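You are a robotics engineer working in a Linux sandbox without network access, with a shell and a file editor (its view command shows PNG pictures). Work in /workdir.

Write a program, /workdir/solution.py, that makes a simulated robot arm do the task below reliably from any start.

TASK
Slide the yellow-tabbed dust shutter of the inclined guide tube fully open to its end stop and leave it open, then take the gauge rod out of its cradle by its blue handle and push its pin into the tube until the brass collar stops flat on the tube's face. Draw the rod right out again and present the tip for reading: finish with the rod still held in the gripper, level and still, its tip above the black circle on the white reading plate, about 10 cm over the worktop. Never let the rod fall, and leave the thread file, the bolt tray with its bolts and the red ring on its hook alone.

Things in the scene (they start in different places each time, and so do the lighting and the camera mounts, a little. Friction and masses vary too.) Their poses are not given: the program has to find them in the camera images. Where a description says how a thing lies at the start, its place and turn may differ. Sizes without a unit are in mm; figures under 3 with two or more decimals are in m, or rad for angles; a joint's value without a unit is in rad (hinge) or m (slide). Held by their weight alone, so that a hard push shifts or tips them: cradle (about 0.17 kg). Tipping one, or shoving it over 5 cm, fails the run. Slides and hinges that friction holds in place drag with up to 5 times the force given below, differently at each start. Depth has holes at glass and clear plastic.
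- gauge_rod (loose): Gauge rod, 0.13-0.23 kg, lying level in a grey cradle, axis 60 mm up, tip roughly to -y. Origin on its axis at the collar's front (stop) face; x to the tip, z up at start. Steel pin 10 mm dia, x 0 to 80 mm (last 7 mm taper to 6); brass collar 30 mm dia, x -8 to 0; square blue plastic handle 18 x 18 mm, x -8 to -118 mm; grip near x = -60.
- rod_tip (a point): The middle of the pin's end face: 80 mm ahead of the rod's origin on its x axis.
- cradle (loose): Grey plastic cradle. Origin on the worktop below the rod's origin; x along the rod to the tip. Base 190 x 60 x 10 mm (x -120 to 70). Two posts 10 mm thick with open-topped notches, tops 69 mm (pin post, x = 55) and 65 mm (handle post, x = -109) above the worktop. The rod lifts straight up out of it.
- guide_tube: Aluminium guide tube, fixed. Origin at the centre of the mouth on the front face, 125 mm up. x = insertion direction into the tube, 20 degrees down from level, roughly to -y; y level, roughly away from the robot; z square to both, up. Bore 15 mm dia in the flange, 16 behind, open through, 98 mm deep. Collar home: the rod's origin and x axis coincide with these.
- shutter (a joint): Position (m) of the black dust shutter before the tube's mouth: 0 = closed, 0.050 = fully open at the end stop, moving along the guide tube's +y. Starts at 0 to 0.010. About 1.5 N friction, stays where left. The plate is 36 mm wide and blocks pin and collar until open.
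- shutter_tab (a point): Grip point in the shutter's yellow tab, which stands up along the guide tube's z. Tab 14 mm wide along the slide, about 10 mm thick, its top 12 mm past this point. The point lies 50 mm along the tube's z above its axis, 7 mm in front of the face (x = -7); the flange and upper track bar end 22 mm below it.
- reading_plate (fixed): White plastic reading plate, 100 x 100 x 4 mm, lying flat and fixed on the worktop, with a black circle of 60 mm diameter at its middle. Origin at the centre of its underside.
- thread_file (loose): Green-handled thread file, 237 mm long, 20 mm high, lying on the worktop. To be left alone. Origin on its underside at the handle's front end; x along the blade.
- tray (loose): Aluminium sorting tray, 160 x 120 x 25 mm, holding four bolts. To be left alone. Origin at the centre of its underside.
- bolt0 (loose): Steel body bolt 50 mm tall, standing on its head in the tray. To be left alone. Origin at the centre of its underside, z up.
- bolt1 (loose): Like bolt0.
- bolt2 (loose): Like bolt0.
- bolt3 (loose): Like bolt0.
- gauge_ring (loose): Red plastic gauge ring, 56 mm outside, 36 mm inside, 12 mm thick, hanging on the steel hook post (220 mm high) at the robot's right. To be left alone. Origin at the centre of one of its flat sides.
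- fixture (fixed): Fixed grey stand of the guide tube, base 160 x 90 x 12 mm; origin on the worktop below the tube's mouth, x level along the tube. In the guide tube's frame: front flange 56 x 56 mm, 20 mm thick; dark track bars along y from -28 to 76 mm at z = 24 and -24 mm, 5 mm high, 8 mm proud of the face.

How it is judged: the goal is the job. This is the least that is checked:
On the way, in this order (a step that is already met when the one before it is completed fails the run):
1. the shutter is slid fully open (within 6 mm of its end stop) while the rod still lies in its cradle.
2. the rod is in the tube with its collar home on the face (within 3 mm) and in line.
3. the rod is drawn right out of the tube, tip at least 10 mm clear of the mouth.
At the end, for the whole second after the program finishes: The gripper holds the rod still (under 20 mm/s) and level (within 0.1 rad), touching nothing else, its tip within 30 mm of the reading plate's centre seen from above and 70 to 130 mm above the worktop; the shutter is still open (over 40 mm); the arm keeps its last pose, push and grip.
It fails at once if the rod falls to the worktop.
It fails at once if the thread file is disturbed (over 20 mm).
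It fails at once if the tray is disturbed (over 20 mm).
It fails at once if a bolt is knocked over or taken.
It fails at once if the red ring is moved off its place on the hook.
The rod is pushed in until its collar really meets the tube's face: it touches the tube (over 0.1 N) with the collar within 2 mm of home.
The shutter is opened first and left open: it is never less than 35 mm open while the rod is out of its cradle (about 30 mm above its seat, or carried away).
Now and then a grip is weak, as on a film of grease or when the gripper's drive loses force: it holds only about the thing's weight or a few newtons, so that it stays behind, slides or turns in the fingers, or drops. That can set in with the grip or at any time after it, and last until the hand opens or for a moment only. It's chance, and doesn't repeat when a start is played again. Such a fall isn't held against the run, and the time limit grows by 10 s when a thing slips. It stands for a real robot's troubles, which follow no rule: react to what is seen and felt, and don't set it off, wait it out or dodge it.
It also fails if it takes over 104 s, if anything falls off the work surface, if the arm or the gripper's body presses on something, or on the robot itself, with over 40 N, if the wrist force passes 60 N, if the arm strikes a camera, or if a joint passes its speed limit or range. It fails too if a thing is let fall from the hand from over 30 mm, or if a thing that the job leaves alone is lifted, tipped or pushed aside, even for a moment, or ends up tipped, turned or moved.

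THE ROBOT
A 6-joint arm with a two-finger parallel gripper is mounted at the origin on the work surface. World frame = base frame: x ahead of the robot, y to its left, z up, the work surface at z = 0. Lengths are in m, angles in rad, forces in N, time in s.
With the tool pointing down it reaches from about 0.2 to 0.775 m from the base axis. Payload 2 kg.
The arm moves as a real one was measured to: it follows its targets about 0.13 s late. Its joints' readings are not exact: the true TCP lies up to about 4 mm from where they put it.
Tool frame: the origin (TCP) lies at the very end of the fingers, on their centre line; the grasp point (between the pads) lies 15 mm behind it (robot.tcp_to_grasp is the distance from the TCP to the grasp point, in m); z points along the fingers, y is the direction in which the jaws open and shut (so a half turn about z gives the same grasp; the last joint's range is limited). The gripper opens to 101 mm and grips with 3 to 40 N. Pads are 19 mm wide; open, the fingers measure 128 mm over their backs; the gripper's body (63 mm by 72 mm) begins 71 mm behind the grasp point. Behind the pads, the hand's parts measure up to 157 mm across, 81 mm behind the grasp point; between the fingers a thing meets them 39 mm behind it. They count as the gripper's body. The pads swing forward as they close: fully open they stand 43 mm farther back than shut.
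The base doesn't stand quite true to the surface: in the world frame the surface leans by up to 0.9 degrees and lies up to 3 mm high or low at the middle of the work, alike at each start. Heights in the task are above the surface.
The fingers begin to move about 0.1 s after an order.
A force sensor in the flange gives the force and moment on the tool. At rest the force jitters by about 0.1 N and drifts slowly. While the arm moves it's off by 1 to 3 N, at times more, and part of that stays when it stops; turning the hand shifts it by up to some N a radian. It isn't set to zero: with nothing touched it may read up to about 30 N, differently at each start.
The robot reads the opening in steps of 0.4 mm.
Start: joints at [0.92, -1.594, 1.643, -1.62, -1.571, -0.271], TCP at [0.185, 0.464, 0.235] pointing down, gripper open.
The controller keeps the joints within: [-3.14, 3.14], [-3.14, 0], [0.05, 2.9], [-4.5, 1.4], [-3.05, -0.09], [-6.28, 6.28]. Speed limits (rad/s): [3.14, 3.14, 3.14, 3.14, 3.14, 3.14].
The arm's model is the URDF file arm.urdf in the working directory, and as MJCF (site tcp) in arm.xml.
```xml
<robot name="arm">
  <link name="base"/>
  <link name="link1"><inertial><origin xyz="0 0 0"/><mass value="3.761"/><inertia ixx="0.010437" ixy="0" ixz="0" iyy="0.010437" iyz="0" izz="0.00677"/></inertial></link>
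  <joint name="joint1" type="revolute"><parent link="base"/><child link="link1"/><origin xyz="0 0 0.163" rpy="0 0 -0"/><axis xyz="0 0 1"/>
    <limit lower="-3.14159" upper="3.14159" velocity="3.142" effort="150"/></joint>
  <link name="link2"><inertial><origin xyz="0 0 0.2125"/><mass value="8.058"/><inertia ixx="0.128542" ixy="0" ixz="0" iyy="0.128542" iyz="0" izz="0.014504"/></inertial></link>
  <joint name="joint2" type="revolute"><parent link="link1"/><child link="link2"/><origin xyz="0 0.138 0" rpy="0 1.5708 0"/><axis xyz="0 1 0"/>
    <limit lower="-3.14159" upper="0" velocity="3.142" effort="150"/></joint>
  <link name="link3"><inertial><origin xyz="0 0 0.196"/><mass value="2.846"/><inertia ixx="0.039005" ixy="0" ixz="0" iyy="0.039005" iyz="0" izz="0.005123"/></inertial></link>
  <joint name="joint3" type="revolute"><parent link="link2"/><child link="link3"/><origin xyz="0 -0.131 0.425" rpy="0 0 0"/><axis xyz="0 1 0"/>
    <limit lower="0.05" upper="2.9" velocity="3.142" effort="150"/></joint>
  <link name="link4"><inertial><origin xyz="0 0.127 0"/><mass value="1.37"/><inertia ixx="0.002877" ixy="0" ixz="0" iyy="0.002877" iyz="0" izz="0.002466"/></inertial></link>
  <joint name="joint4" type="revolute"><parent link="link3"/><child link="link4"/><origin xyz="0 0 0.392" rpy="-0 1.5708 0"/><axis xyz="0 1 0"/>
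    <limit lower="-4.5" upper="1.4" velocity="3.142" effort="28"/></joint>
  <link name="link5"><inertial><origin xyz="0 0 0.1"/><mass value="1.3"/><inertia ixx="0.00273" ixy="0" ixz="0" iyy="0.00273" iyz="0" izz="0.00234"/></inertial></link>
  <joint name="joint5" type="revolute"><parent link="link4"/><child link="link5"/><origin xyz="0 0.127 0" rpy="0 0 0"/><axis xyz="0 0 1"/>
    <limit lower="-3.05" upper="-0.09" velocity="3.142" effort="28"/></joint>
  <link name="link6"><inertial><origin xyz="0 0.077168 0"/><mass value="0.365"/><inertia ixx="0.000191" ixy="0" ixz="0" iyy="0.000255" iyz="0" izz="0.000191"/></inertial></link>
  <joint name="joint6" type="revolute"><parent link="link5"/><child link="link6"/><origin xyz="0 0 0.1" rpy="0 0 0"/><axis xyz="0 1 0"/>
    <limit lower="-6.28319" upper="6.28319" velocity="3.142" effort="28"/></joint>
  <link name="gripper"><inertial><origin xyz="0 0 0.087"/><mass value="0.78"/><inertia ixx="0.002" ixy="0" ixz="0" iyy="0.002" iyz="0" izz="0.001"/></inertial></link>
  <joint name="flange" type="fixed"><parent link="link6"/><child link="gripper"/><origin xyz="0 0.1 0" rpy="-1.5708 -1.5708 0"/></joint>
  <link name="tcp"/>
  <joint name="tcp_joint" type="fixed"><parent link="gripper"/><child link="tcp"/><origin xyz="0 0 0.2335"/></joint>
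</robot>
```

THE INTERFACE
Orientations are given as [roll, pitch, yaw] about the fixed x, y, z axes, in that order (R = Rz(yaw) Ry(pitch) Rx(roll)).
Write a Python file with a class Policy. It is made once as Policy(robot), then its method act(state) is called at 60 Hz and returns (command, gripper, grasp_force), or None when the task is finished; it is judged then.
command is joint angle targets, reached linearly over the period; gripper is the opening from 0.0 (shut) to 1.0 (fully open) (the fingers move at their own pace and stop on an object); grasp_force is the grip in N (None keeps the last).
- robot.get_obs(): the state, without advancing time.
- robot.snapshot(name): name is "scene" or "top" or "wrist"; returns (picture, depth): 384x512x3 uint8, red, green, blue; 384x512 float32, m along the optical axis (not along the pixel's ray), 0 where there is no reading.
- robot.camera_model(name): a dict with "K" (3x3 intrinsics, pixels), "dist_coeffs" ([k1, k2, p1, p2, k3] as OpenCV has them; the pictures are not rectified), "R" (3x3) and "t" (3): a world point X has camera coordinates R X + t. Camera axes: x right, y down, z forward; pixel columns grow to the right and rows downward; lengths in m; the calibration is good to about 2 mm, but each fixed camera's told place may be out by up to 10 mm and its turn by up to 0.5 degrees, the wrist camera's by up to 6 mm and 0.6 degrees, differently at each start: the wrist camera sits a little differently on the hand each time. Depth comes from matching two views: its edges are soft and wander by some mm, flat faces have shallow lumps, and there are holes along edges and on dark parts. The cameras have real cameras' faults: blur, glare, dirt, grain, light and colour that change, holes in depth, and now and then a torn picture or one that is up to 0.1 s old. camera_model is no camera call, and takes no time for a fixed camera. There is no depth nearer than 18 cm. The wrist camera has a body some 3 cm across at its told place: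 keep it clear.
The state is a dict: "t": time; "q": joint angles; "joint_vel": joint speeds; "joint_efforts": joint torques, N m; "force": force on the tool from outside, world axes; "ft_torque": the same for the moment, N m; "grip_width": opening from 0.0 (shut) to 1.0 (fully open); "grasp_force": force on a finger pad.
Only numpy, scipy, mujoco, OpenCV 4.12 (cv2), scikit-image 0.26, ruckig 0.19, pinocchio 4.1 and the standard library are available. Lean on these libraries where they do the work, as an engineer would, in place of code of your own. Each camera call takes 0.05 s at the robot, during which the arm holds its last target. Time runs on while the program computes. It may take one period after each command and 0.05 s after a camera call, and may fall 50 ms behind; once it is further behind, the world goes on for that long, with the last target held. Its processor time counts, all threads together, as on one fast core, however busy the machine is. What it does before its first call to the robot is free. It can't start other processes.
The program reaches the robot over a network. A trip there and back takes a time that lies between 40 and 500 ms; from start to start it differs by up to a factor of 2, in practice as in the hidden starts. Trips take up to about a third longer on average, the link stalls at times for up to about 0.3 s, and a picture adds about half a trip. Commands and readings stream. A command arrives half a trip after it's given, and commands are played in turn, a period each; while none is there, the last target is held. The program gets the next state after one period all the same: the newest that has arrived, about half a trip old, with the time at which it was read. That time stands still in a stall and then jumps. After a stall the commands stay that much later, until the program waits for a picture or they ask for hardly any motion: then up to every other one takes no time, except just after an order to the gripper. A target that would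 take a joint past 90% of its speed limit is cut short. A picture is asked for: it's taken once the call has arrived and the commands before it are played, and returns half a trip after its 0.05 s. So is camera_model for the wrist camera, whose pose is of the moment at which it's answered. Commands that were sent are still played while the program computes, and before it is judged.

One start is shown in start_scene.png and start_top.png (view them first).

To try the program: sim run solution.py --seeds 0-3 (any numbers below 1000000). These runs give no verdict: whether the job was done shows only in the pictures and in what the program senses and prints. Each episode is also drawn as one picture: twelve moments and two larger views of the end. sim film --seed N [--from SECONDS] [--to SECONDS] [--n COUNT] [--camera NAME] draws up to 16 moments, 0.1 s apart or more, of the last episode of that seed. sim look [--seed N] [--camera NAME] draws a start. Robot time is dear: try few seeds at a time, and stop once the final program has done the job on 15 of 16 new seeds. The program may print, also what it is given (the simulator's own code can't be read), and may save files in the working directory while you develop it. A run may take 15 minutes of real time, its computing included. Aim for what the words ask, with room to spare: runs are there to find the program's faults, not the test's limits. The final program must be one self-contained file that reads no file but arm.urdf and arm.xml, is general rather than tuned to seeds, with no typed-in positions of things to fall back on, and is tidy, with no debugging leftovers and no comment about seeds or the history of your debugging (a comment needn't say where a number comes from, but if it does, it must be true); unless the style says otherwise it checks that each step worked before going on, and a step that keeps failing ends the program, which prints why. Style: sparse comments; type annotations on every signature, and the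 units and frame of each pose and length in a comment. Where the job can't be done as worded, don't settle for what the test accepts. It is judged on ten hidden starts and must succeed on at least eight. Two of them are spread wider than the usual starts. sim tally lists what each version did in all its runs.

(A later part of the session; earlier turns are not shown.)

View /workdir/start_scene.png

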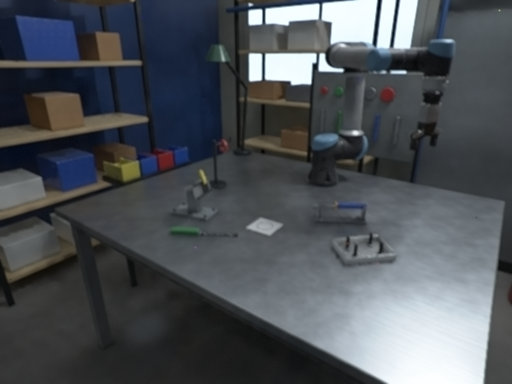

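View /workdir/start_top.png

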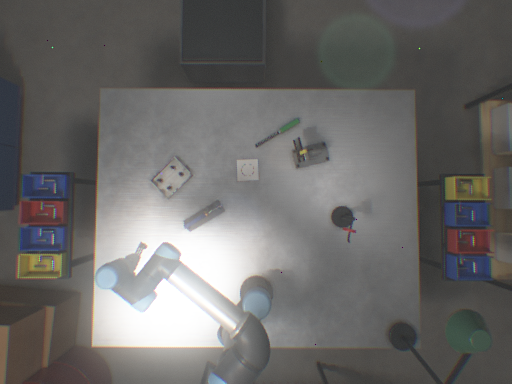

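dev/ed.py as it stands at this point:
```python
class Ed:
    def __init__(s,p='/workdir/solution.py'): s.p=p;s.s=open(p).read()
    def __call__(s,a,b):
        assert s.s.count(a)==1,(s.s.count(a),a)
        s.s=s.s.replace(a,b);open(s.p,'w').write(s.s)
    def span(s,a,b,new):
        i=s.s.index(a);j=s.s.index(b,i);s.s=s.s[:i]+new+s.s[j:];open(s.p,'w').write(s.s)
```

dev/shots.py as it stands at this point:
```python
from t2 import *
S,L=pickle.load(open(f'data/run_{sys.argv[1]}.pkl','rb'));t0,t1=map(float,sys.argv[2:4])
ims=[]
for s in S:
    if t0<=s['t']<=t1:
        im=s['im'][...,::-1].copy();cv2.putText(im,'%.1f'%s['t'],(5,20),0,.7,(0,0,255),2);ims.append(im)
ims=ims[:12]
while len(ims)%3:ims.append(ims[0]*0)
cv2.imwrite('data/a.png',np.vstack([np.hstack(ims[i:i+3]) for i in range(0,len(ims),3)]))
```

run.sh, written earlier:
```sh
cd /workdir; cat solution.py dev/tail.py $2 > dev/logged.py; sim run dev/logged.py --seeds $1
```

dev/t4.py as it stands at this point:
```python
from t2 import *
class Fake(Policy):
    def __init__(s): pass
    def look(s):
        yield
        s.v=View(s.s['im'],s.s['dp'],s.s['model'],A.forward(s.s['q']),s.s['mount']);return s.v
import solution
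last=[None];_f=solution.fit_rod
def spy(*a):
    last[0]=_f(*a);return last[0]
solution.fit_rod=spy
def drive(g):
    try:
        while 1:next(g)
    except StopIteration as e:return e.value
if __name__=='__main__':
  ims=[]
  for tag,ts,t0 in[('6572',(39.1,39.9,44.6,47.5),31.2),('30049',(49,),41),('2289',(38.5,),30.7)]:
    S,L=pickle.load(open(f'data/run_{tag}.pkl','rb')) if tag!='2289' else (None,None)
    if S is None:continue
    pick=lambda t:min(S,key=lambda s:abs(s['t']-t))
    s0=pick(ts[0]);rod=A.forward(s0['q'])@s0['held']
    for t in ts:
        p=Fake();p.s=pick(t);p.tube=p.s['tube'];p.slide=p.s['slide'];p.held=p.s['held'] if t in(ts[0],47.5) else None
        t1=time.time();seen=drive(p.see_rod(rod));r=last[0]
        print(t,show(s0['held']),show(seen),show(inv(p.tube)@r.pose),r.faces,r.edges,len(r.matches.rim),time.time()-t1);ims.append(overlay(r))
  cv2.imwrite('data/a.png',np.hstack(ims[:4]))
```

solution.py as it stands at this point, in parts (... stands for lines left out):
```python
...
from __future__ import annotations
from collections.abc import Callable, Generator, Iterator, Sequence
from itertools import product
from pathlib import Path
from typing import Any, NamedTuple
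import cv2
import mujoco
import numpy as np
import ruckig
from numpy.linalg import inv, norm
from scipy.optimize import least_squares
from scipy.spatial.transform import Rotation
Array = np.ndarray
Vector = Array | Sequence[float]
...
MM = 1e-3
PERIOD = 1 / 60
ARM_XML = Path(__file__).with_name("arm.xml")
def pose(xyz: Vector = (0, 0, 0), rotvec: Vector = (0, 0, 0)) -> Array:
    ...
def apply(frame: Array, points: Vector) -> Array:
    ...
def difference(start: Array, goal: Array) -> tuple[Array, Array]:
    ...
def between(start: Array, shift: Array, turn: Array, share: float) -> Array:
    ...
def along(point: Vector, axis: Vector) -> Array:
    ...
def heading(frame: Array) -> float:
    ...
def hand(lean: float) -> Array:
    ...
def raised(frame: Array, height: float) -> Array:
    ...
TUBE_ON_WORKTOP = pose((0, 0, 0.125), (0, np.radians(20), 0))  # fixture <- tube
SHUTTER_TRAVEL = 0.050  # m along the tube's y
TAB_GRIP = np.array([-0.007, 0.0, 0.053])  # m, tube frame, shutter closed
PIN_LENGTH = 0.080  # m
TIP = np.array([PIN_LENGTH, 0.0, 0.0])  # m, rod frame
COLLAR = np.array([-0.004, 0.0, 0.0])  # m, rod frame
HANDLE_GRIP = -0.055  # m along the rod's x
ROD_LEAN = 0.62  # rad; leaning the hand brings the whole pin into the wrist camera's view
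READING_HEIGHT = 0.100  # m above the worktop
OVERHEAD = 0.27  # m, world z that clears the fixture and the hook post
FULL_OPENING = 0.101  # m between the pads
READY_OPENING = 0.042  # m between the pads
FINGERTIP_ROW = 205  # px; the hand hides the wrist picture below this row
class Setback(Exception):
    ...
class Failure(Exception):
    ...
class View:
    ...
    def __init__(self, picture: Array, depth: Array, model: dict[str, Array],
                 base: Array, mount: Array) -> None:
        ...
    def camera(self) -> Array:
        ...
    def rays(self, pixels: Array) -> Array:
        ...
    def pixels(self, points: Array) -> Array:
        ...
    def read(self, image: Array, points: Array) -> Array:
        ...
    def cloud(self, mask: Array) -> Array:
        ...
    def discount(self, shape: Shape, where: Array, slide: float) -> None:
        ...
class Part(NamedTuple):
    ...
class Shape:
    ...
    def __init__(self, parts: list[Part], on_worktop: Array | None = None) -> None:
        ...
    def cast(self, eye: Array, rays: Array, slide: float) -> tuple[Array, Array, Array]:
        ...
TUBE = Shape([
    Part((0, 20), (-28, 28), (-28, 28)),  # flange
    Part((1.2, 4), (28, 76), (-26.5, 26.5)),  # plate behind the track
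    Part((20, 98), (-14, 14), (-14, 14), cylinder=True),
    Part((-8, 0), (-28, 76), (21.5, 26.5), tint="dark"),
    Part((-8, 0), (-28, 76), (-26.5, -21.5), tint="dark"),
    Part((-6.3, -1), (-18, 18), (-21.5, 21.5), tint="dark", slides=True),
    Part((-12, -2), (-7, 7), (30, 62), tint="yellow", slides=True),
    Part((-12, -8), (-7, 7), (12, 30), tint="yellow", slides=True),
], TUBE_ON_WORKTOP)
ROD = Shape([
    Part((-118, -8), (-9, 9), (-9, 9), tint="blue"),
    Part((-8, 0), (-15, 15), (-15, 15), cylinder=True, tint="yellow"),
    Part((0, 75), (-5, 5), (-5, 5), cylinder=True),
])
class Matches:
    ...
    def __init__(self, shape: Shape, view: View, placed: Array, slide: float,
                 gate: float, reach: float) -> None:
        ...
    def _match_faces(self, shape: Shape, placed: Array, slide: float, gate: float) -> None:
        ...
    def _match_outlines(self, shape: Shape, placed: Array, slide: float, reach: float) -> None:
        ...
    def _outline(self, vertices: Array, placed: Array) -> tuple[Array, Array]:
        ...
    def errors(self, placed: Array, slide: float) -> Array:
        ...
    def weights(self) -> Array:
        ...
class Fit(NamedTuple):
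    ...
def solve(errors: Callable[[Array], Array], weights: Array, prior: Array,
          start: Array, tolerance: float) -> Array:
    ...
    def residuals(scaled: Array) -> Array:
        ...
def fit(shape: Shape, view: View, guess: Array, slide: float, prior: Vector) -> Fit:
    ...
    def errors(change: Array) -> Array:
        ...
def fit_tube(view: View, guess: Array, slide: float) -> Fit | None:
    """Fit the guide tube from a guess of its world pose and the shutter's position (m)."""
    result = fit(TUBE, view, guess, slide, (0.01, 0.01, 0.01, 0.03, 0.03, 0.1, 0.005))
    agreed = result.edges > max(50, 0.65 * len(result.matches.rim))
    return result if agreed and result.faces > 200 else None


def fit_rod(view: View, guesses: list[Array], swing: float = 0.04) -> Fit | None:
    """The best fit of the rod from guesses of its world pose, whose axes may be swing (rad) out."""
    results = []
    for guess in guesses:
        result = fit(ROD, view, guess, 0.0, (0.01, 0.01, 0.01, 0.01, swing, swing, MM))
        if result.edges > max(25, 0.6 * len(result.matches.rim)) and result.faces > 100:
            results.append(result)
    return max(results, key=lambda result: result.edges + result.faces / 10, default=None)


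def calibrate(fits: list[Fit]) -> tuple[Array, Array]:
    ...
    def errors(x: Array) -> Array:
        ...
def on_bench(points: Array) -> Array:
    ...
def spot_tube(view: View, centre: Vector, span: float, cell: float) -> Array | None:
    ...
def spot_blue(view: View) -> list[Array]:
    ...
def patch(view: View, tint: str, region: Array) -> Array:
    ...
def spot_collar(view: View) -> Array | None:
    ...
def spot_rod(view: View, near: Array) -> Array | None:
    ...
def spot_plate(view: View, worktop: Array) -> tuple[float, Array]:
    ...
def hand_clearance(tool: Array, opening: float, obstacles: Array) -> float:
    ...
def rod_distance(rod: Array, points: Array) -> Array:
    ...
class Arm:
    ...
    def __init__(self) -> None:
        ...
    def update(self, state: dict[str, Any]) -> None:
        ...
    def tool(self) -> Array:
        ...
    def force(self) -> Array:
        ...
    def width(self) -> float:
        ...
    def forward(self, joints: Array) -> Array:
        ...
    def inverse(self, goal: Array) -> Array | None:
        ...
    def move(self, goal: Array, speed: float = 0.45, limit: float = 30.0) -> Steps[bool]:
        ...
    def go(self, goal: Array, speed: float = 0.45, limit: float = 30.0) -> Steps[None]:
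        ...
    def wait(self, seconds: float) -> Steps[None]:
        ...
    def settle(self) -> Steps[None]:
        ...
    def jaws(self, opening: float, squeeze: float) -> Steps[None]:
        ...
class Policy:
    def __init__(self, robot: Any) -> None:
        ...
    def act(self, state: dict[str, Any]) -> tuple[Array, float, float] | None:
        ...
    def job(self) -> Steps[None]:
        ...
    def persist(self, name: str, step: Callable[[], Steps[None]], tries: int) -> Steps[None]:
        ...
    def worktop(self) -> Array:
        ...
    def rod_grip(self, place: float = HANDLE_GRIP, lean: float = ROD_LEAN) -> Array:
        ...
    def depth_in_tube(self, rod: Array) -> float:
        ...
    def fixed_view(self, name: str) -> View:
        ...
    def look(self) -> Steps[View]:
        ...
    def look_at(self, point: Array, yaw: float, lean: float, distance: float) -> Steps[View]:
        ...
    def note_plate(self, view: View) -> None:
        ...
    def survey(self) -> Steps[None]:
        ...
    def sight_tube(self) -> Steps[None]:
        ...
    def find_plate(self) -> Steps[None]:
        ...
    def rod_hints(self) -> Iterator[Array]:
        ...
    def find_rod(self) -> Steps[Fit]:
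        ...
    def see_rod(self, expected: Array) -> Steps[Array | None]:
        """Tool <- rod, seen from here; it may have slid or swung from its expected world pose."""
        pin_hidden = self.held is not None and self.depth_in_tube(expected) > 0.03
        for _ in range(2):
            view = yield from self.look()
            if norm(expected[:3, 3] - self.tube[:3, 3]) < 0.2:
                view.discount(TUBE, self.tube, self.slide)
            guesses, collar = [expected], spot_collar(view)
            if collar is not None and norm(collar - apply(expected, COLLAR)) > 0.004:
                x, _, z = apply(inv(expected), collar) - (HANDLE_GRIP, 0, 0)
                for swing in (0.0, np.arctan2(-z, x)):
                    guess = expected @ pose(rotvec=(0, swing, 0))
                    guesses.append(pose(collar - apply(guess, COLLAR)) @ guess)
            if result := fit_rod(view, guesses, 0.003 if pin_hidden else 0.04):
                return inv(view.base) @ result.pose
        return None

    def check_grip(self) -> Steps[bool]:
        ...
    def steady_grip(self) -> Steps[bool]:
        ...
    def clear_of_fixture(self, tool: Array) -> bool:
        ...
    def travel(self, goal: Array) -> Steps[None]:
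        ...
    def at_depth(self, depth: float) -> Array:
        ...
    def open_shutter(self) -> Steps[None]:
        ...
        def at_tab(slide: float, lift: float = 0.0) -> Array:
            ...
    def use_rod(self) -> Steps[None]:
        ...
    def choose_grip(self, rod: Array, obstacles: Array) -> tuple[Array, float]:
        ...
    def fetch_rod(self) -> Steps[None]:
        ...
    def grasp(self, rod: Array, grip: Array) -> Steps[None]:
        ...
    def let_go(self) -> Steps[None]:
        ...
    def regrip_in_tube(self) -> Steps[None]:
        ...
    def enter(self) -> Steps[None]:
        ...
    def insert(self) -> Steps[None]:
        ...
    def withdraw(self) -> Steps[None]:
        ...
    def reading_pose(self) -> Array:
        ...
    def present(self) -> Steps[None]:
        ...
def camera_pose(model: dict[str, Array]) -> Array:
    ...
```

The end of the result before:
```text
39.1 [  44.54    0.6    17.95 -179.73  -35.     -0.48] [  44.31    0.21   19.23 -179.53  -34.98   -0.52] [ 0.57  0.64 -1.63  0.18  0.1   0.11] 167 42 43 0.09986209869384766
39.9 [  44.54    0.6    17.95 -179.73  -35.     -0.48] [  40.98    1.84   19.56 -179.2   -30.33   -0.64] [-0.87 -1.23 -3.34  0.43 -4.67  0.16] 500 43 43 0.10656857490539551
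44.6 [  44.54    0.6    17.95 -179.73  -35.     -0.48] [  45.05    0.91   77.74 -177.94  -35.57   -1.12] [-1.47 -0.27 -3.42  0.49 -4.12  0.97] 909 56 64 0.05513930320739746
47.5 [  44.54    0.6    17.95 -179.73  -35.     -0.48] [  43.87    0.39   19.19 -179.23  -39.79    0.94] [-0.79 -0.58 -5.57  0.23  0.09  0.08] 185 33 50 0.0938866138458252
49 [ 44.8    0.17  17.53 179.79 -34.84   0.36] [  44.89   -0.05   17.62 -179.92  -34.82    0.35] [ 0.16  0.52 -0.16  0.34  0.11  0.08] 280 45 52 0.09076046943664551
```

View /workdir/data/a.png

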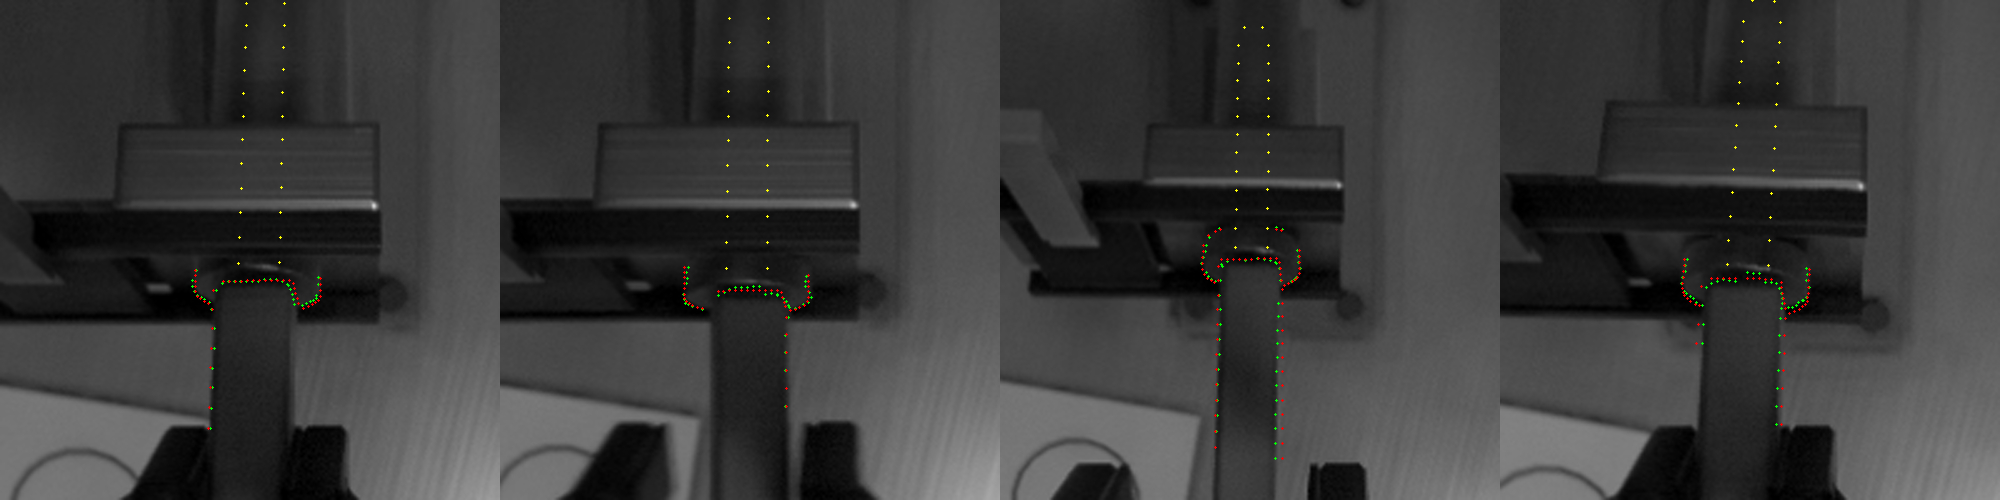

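```bash
cd /workdir/dev; python - <<'E'
from ed import Ed
rep=Ed()
rep('''def fit_rod(view: View, guesses: list[Array], swing: float = 0.04) -> Fit | None:
    """The best fit of the rod from guesses of its world pose, whose axes may be swing (rad) out."""
    results = []
''','''def fit_rod(view: View, guesses: list[Array], axis_known: bool = False) -> Fit | None:
    """The best fit of the rod from guesses of its world pose."""
    swing, least_faces = (0.003, 0) if axis_known else (0.04, 150)
    results = []
''')
rep("result.edges > max(25, 0.6 * len(result.matches.rim)) and result.faces > 100","result.edges > max(20, 0.6 * len(result.matches.rim)) and result.faces >= least_faces")
rep("fit_rod(view, guesses, 0.003 if pin_hidden else 0.04)","fit_rod(view, guesses, axis_known=pin_hidden)")
E
bash run.sh 1-4
```

```text
seed 1: ran (47.01 s, 1.79 s of it while the program computed)
  peaks (forces smoothed over 0.04 s; joint_speed as a share of its limit): {'wrist_N': 21.81, 'joint_speed': 0.73}
  printed:
    tag 6572
    8.4 tube [455.24 -47.91 121.64   0.77  20.54 -76.31] 3.1 mount [  88.21   28.16 -169.92] plate 0.78
    18.6 sight [ 0.53  0.41 -0.42 -0.06 -0.23  0.38] slide 49.6
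    26.2 grip True [  45.14    0.25   18.27 -179.88  -34.91   -0.2 ] w 16.9 N 35 F [-2.68 -7.33 -2.66] depth -1000.0
    27.7 grip True [  45.04    0.34   18.43 -179.7   -34.78   -0.53] w 16.9 N 35 F [-0.52 -7.43 -6.86] depth -1000.0
    30.9 grip True [  44.6     0.44   18.18 -179.58  -34.8    -0.73] w 16.9 N 35 F [-1.67 -6.46 -5.47] depth -35.6
    38.8 grip True [  44.25    0.03   19.24 -179.62  -34.64   -0.67] w 16.9 N 35 F [-7.52 -7.03 -2.76] depth 80.3
    40.9 grip True [  44.85    0.31   18.03 -179.59  -34.54   -0.73] w 16.9 N 35 F [-1.08 -6.59 -5.38] depth 44.9
    43.0 grip True [  44.61    0.48   18.39 -179.66  -34.52   -0.6 ] w 16.9 N 35 F [-0.65 -7.1  -5.33] depth -34.9
    45.0 grip True [  44.67    0.39   18.22 -179.73  -34.79   -0.48] w 16.9 N 35 F [-1.   -6.87 -6.09] depth -1000.0
    Done: the tube is gauged and the tip is presented.
    45.0 end tip-plate [-0.06  0.04 99.79] pitch -0.005 plate [ 0.52  0.07 -0.  ] 0.78
seed 2: ran (46.59 s, 1.52 s of it while the program computed)
  peaks (forces smoothed over 0.04 s; joint_speed as a share of its limit): {'wrist_N': 19.96, 'joint_speed': 0.73}
  printed:
    tag 2289
    8.1 tube [ 473.06 -203.87  120.14    0.75   20.87 -101.32] 5.9 mount [  91.03   23.77 -173.74] plate 0.82
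    18.2 sight [ 0.27  0.62  0.14 -0.02 -0.2   0.12] slide 50.1
    25.9 grip True [  45.27    0.04   17.37 -179.84  -35.2    -0.28] w 16.9 N 35 F [ 3.63 -3.95 -4.61] depth -1000.0
    27.1 grip True [  45.1     0.02   17.44 -179.92  -35.2    -0.13] w 16.9 N 35 F [ 5.63 -3.81 -9.08] depth -1000.0
    30.4 grip True [ 45.23  -0.19  17.53 179.84 -35.24   0.28] w 16.9 N 35 F [ 3.89 -3.68 -8.48] depth -34.9
    38.4 grip True [ 45.14  -0.39  16.67 179.8  -35.12   0.34] w 16.9 N 36 F [-2.29 -4.24 -5.05] depth 79.4
    40.3 grip True [ 45.3   -0.16  17.46 179.84 -35.1    0.27] w 16.9 N 35 F [ 5.12 -3.39 -8.03] depth 45.7
    42.2 grip True [ 45.2   -0.15  17.45 179.96 -35.26   0.07] w 16.9 N 35 F [ 5.06 -3.51 -8.37] depth -35.0
    44.7 grip True [ 45.22  -0.32  17.51 179.76 -35.24   0.41] w 16.9 N 35 F [ 4.31 -3.54 -8.81] depth -1000.0
    Done: the tube is gauged and the tip is presented.
    44.7 end tip-plate [-0.21 -0.01 99.98] pitch 0.0 plate [ 0.52  0.09 -0.  ] 0.82
seed 3: ran (47.31 s, 1.77 s of it while the program computed)
  peaks (forces smoothed over 0.04 s; joint_speed as a share of its limit): {'wrist_N': 21.71, 'joint_speed': 0.68}
  printed:
    tag 26042
    8.4 tube [ 571.36 -202.21  121.74    0.87   20.75  -86.99] 0.9 mount [  86.13   23.66 -171.32] plate 0.84
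    18.7 sight [ 0.46  0.42  0.19 -0.04 -0.21  0.43] slide 50.0
    26.3 grip True [ 45.3   -0.25  17.63 179.55 -34.89   0.79] w 16.9 N 35 F [0.19 0.9  4.46] depth -1000.0
    27.7 grip True [ 45.16   0.    17.82 179.9  -34.84   0.18] w 16.9 N 35 F [ 3.38  1.56 -0.82] depth -1000.0
    31.1 grip True [ 44.68   0.05  17.52 179.77 -34.85   0.41] w 16.9 N 35 F [ 2.58  1.15 -0.94] depth -35.6
    38.9 grip True [ 43.95   0.16  19.91 179.76 -34.72   0.42] w 16.9 N 36 F [-4.52  0.16  2.88] depth 80.4
    40.9 grip True [ 44.95  -0.06  17.71 179.78 -34.62   0.38] w 16.9 N 35 F [ 2.68  0.74 -0.27] depth 44.7
    42.9 grip True [ 44.73   0.15  17.71 179.93 -34.66   0.12] w 16.9 N 35 F [ 3.48  1.02 -0.95] depth -35.1
    45.4 grip True [ 44.65   0.06  17.75 179.94 -34.64   0.1 ] w 16.9 N 35 F [ 2.56  1.05 -0.2 ] depth -1000.0
    Done: the tube is gauged and the tip is presented.
    45.4 end tip-plate [ 0.11  0.05 99.96] pitch 0.0 plate [0.54 0.12 0.  ] 0.84
seed 4: ran (37.26 s, 1.21 s of it while the program computed)
  peaks (forces smoothed over 0.04 s; joint_speed as a share of its limit): {'wrist_N': 19.86, 'joint_speed': 0.68}
  printed:
    tag 67422
    8.3 tube [ 624.07 -205.68  122.51    0.55   21.03 -101.04] 5.9 mount [  86.11   24.78 -179.38] plate 0.64
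    18.2 sight [ 0.21  0.7  -0.01  0.09 -0.27  0.43] slide 50.0
    25.6 s, gauging and presenting: the rod is not seen in the fingers
    30.5 s, gauging and presenting: the rod is not seen in the fingers
    31.5 s, gauging and presenting: the rod is not seen in the fingers
    32.5 s, gauging and presenting: the rod is not seen in the fingers
    33.4 s, gauging and presenting: the rod is not seen in the fingers
    34.5 s, gauging and presenting: the rod is not seen in the fingers
    35.4 s, gauging and presenting: the rod is not seen in the fingers
    Stopped: gauging and presenting failed 7 times
    35.4 end tip-plate [ -77.27 -297.83  132.67] pitch -0.354 plate [0.71 0.12 0.  ] 0.79
seed 1 drawn, picture: /workdir/pics/film_14_1.png
seed 2 drawn, picture: /workdir/pics/film_14_2.png
seed 3 drawn, picture: /workdir/pics/film_14_3.png
seed 4 drawn, picture: /workdir/pics/film_14_4.png
4 run
```

```bash
cd /workdir; python dev/shots.py 67422 20 32; cat > dev/t5.py <<'E'
from t4 import *
import solution
_fit=solution.fit;allf=[]
def spy2(*a):
    r=_fit(*a);allf.append(r);print('    fit',show(inv(r.matches.view.base)@a[2]),'->',show(inv(r.matches.view.base)@r.pose),r.faces,r.matches.face_count,r.edges,len(r.matches.rim));return r
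solution.fit=spy2
S,L=pickle.load(open(f'data/run_{sys.argv[1]}.pkl','rb'));t0,t1=map(float,sys.argv[2:4]);ims=[]
for s in S:
    if t0<=s['t']<=t1 and s['held'] is not None:
        p=Fake();p.s=s;p.tube=s['tube'];p.slide=s['slide'];p.held=s['held'];print(s['t']);n=len(allf)
        drive(p.see_rod(A.forward(s['q'])@s['held']));ims.append(overlay(allf[n]))
cv2.imwrite('data/b.png',np.hstack(ims[:4]))
E
python dev/t5.py 67422 20 31
```

View /workdir/data/a.png

View /workdir/data/b.png

View /workdir/pics/film_14_1.png

```text
25.5667
Traceback (most recent call last):
  File "/workdir/dev/t5.py", line 11, in <module>
    drive(p.see_rod(A.forward(s['q'])@s['held']));ims.append(overlay(allf[n]))
    ~~~~~^^^^^^^^^^^^^^^^^^^^^^^^^^^^^^^^^^^^^^^^
  File "/workdir/dev/t4.py", line 14, in drive
    while 1:next(g)
            ~~~~^^^
  File "/workdir/solution.py", line 822, in see_rod
    if result := fit_rod(view, guesses, axis_known=pin_hidden):
                 ~~~~~~~^^^^^^^^^^^^^^^^^^^^^^^^^^^^^^^^^^^^^^
TypeError: spy() got an unexpected keyword argument 'axis_known'
```

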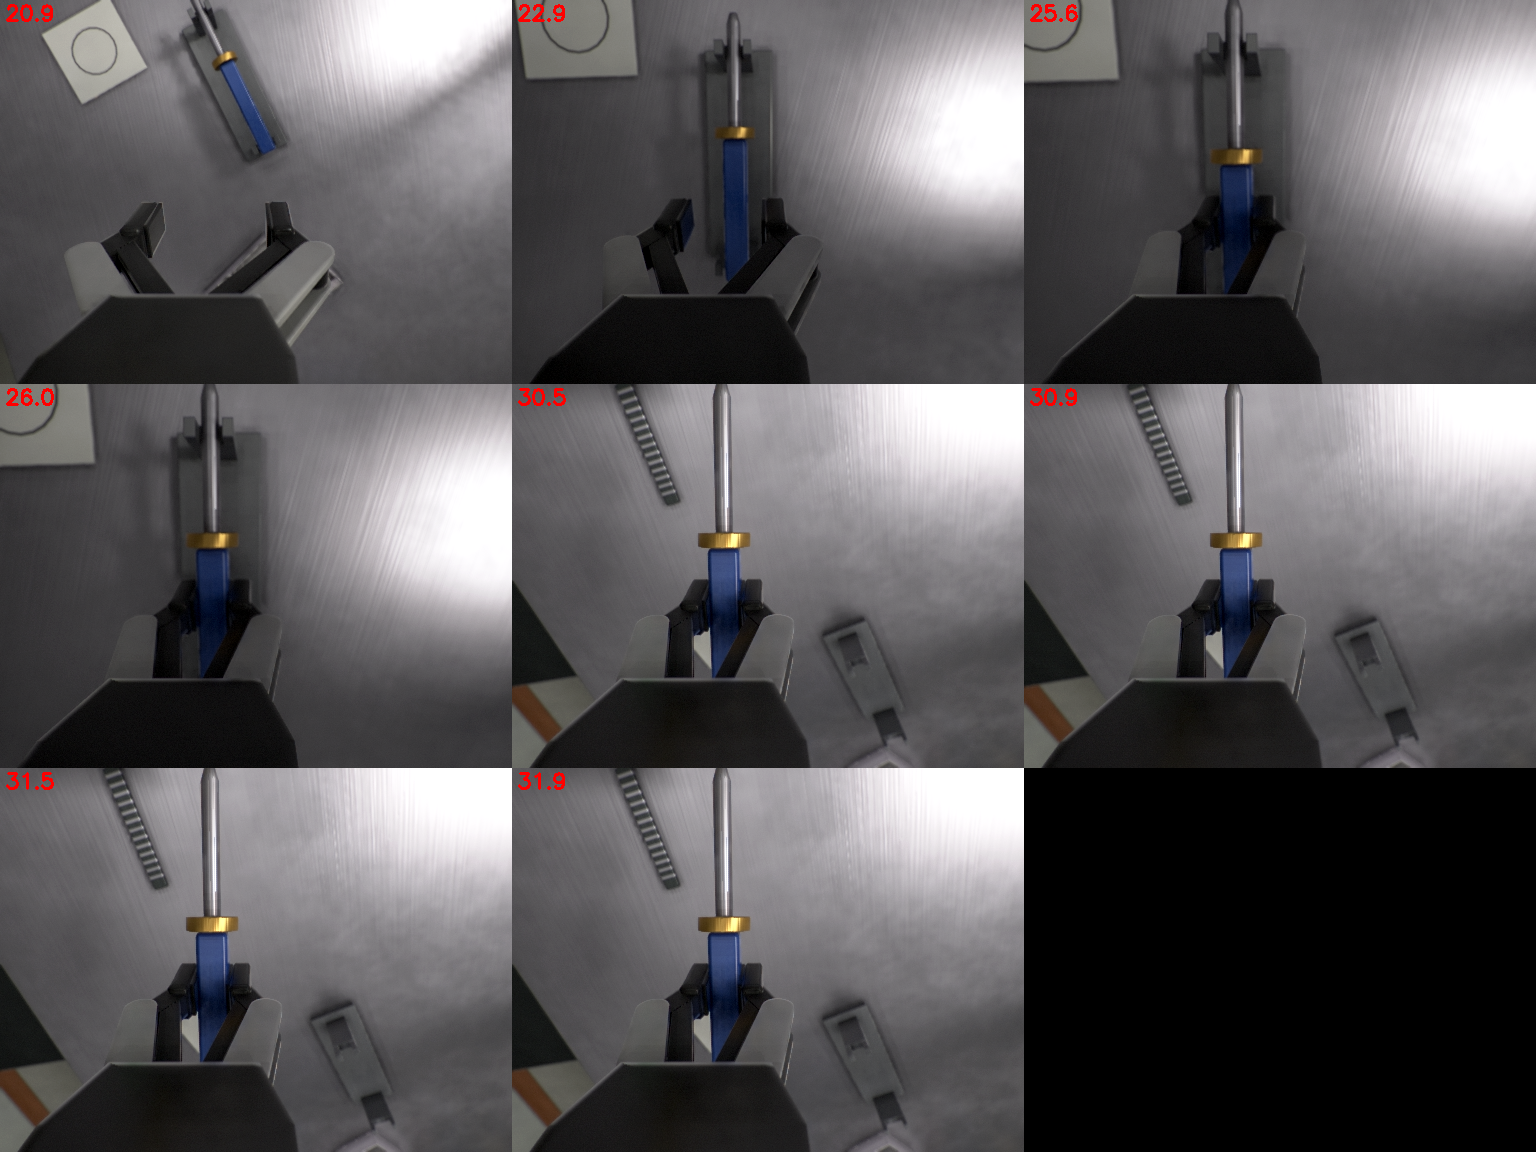

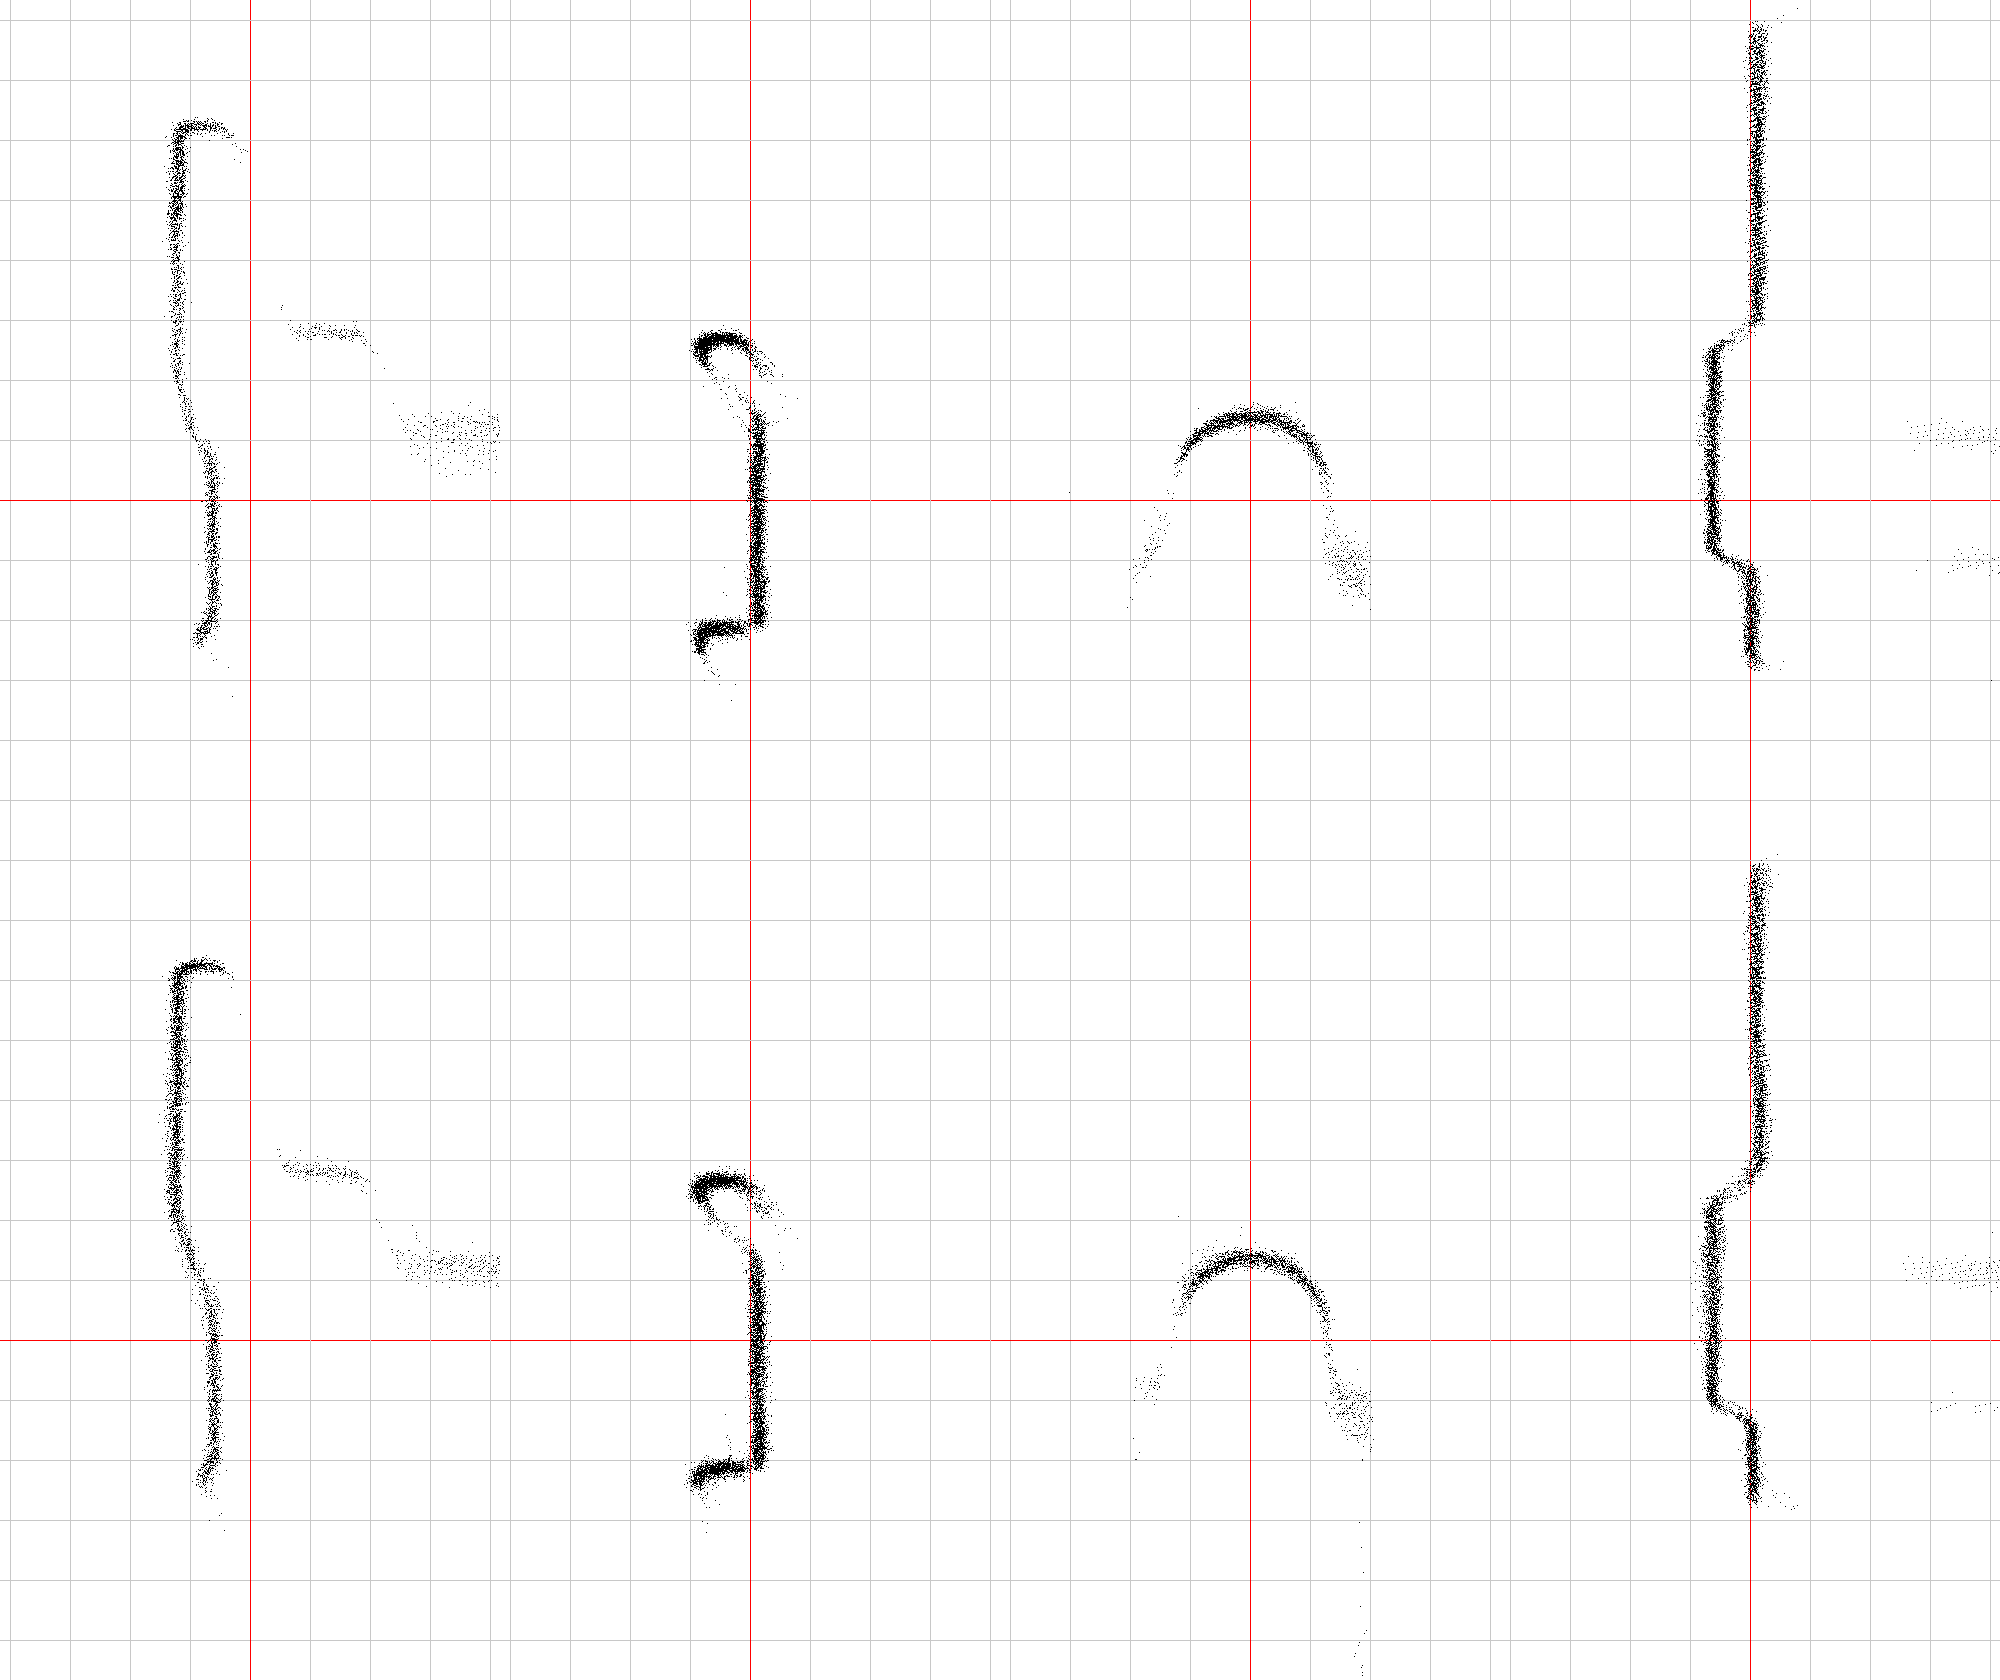

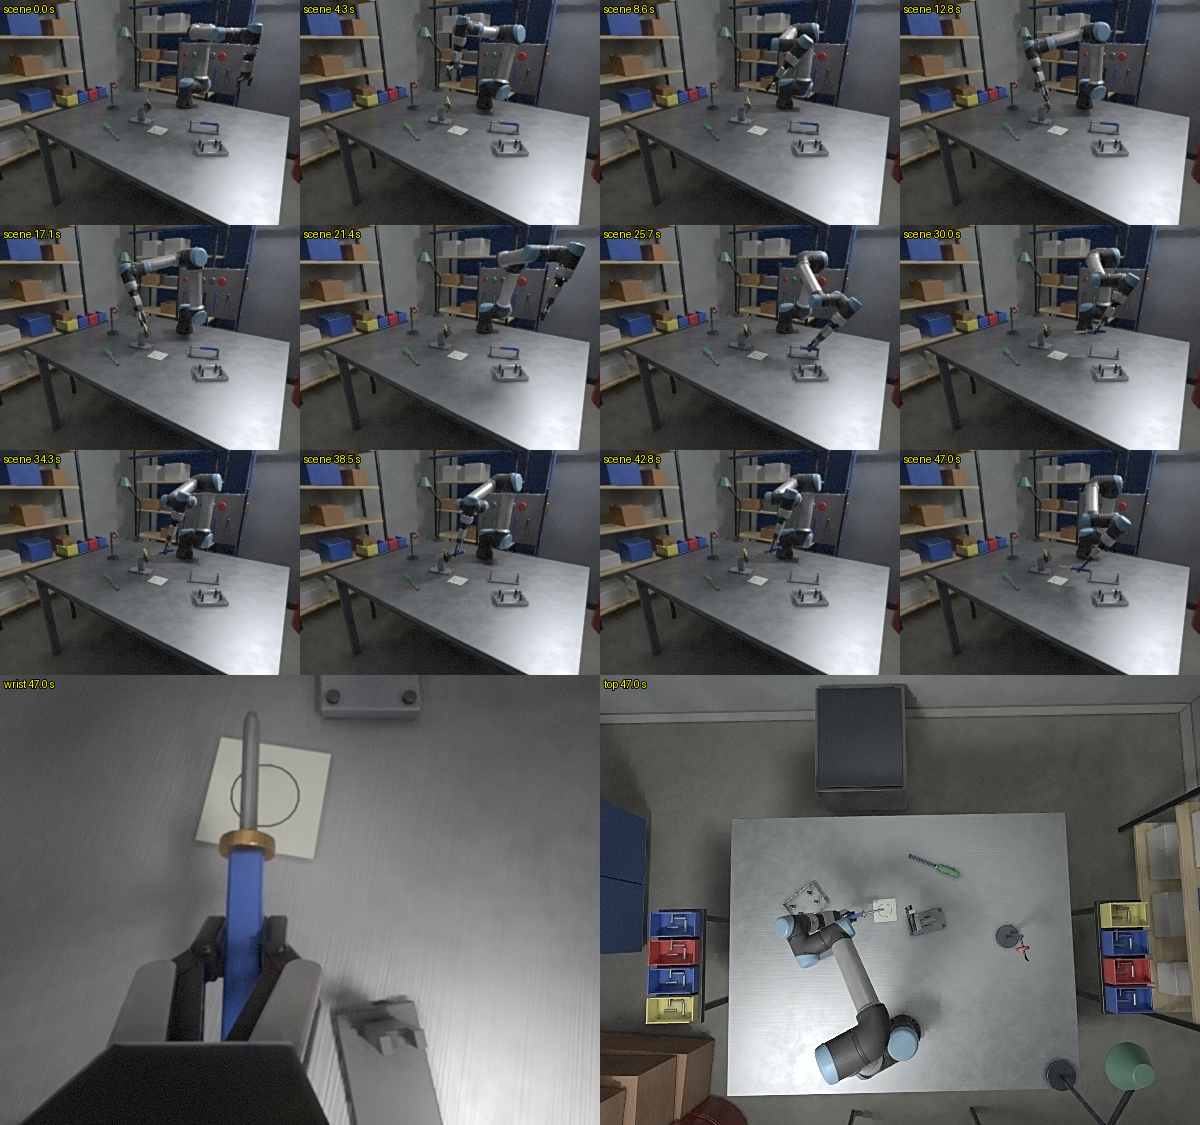

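```bash
cd /workdir; sed -i 's/def spy(\*a):/def spy(*a,**k):/; s/_f(\*a)/_f(*a,**k)/' dev/t4.py; cat > dev/t6.py <<'E'
from t4 import *
for tag in ['67422','6572','2289','26042']:
    S,L=pickle.load(open(f'data/run_{tag}.pkl','rb'))
    s=S[5];v=View(s['im'],s['dp'],s['model'],A.forward(s['q']),s['mount']);v.discount(TUBE,s['tube'],s['slide'])
    r=fit_rod(v,[spot_rod(v,np.array([.45,.3,.06]))]);rod=along(r.pose[:3,3],r.pose[:3,0]);print(tag,s['t'],show(rod))
    wt=s['tube']@inv(TUBE_ON_WORKTOP);pts=v.cloud(v.smooth)[::3]
    ob=pts[(apply(inv(wt),pts)[:,2]>.008)&(rod_distance(rod,pts)>.02)&(norm(pts-rod[:3,3],axis=1)<.3)]
    A.target=s['q']
    for lean in(.62,.45,.25):
      for place in(-.055,-.04):
        tool=rod@pose((place,0,0))@hand(lean)@pose((0,0,.015))
        c=[min(hand_clearance(tool@pose((0,0,-b)),.042,p[None]) for b in(0,.03,.06)) for p in ob[rod_distance(rod,ob)<.05]]
        print(lean,place,A.inverse(tool) is not None,[round(1e3*hand_clearance(tool@pose((0,0,-b)),.042,ob),1) for b in(0,.03,.06)],apply(inv(rod),ob[rod_distance(rod,ob)<.05][np.argmin(c)])*1e3)
E
python dev/t6.py
```

```text
67422 20.9 [542.82 180.04  58.87  -0.     0.88 -74.3 ]
0.62 -0.055 True [0.0, 0.0, 0.0] [-56.98 -14.79 -47.3 ]
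0.62 -0.04 True [0.0, 0.0, 0.0] [-33.89 -13.39 -47.41]
0.45 -0.055 True [0.0, 0.0, 0.0] [-56.98 -14.79 -47.3 ]
0.45 -0.04 True [0.0, 0.0, 0.0] [-45.03 -13.55 -47.88]
0.25 -0.055 True [0.0, 0.0, 0.0] [-56.98 -14.79 -47.3 ]
0.25 -0.04 True [9.3, 9.3, 9.3] [-45.03 -13.55 -47.88]
6572 21.6167 [373.13 288.83  57.39   0.     0.92 -66.55]
0.62 -0.055 True [23.2, 33.2, 28.3] [-46.37 -11.82 -37.72]
0.62 -0.04 True [22.6, 33.2, 32.5] [-36.1  -10.93 -38.02]
0.45 -0.055 True [24.5, 33.2, 33.2] [-46.37 -11.82 -37.72]
0.45 -0.04 True [22.2, 36.4, 36.4] [-46.37 -11.82 -37.72]
0.25 -0.055 True [25.4, 54.4, 59.2] [-46.37 -11.82 -37.72]
0.25 -0.04 True [22.7, 51.1, 71.7] [-46.37 -11.82 -37.72]
2289 21.4167 [474.4  263.47  58.13   0.     0.7  -74.49]
0.62 -0.055 True [27.8, 50.5, 50.1] [-47.69 -14.68 -44.2 ]
0.62 -0.04 True [27.6, 51.8, 50.1] [-43.66 -15.26 -44.68]
0.45 -0.055 True [28.8, 51.0, 50.1] [-47.69 -14.68 -44.2 ]
0.45 -0.04 True [27.5, 54.3, 51.9] [-43.66 -15.26 -44.68]
0.25 -0.055 True [30.3, 55.3, 55.3] [-47.69 -14.68 -44.2 ]
0.25 -0.04 True [28.0, 56.9, 58.4] [-47.69 -14.68 -44.2 ]
26042 21.8 [382.06 243.81  57.21   0.     0.56 -60.53]
0.62 -0.055 True [25.2, 50.6, 72.3] [-58.14 -13.44 -41.76]
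0.62 -0.04 True [25.1, 48.8, 74.5] [-45.56 -13.82 -41.24]
0.45 -0.055 True [25.1, 52.9, 78.1] [-58.14 -13.44 -41.76]
0.45 -0.04 True [24.7, 51.5, 79.0] [-45.56 -13.82 -41.24]
0.25 -0.055 True [26.0, 55.3, 84.2] [-58.14 -13.44 -41.76]
0.25 -0.04 True [25.3, 54.4, 83.3] [-45.56 -13.82 -41.24]
```

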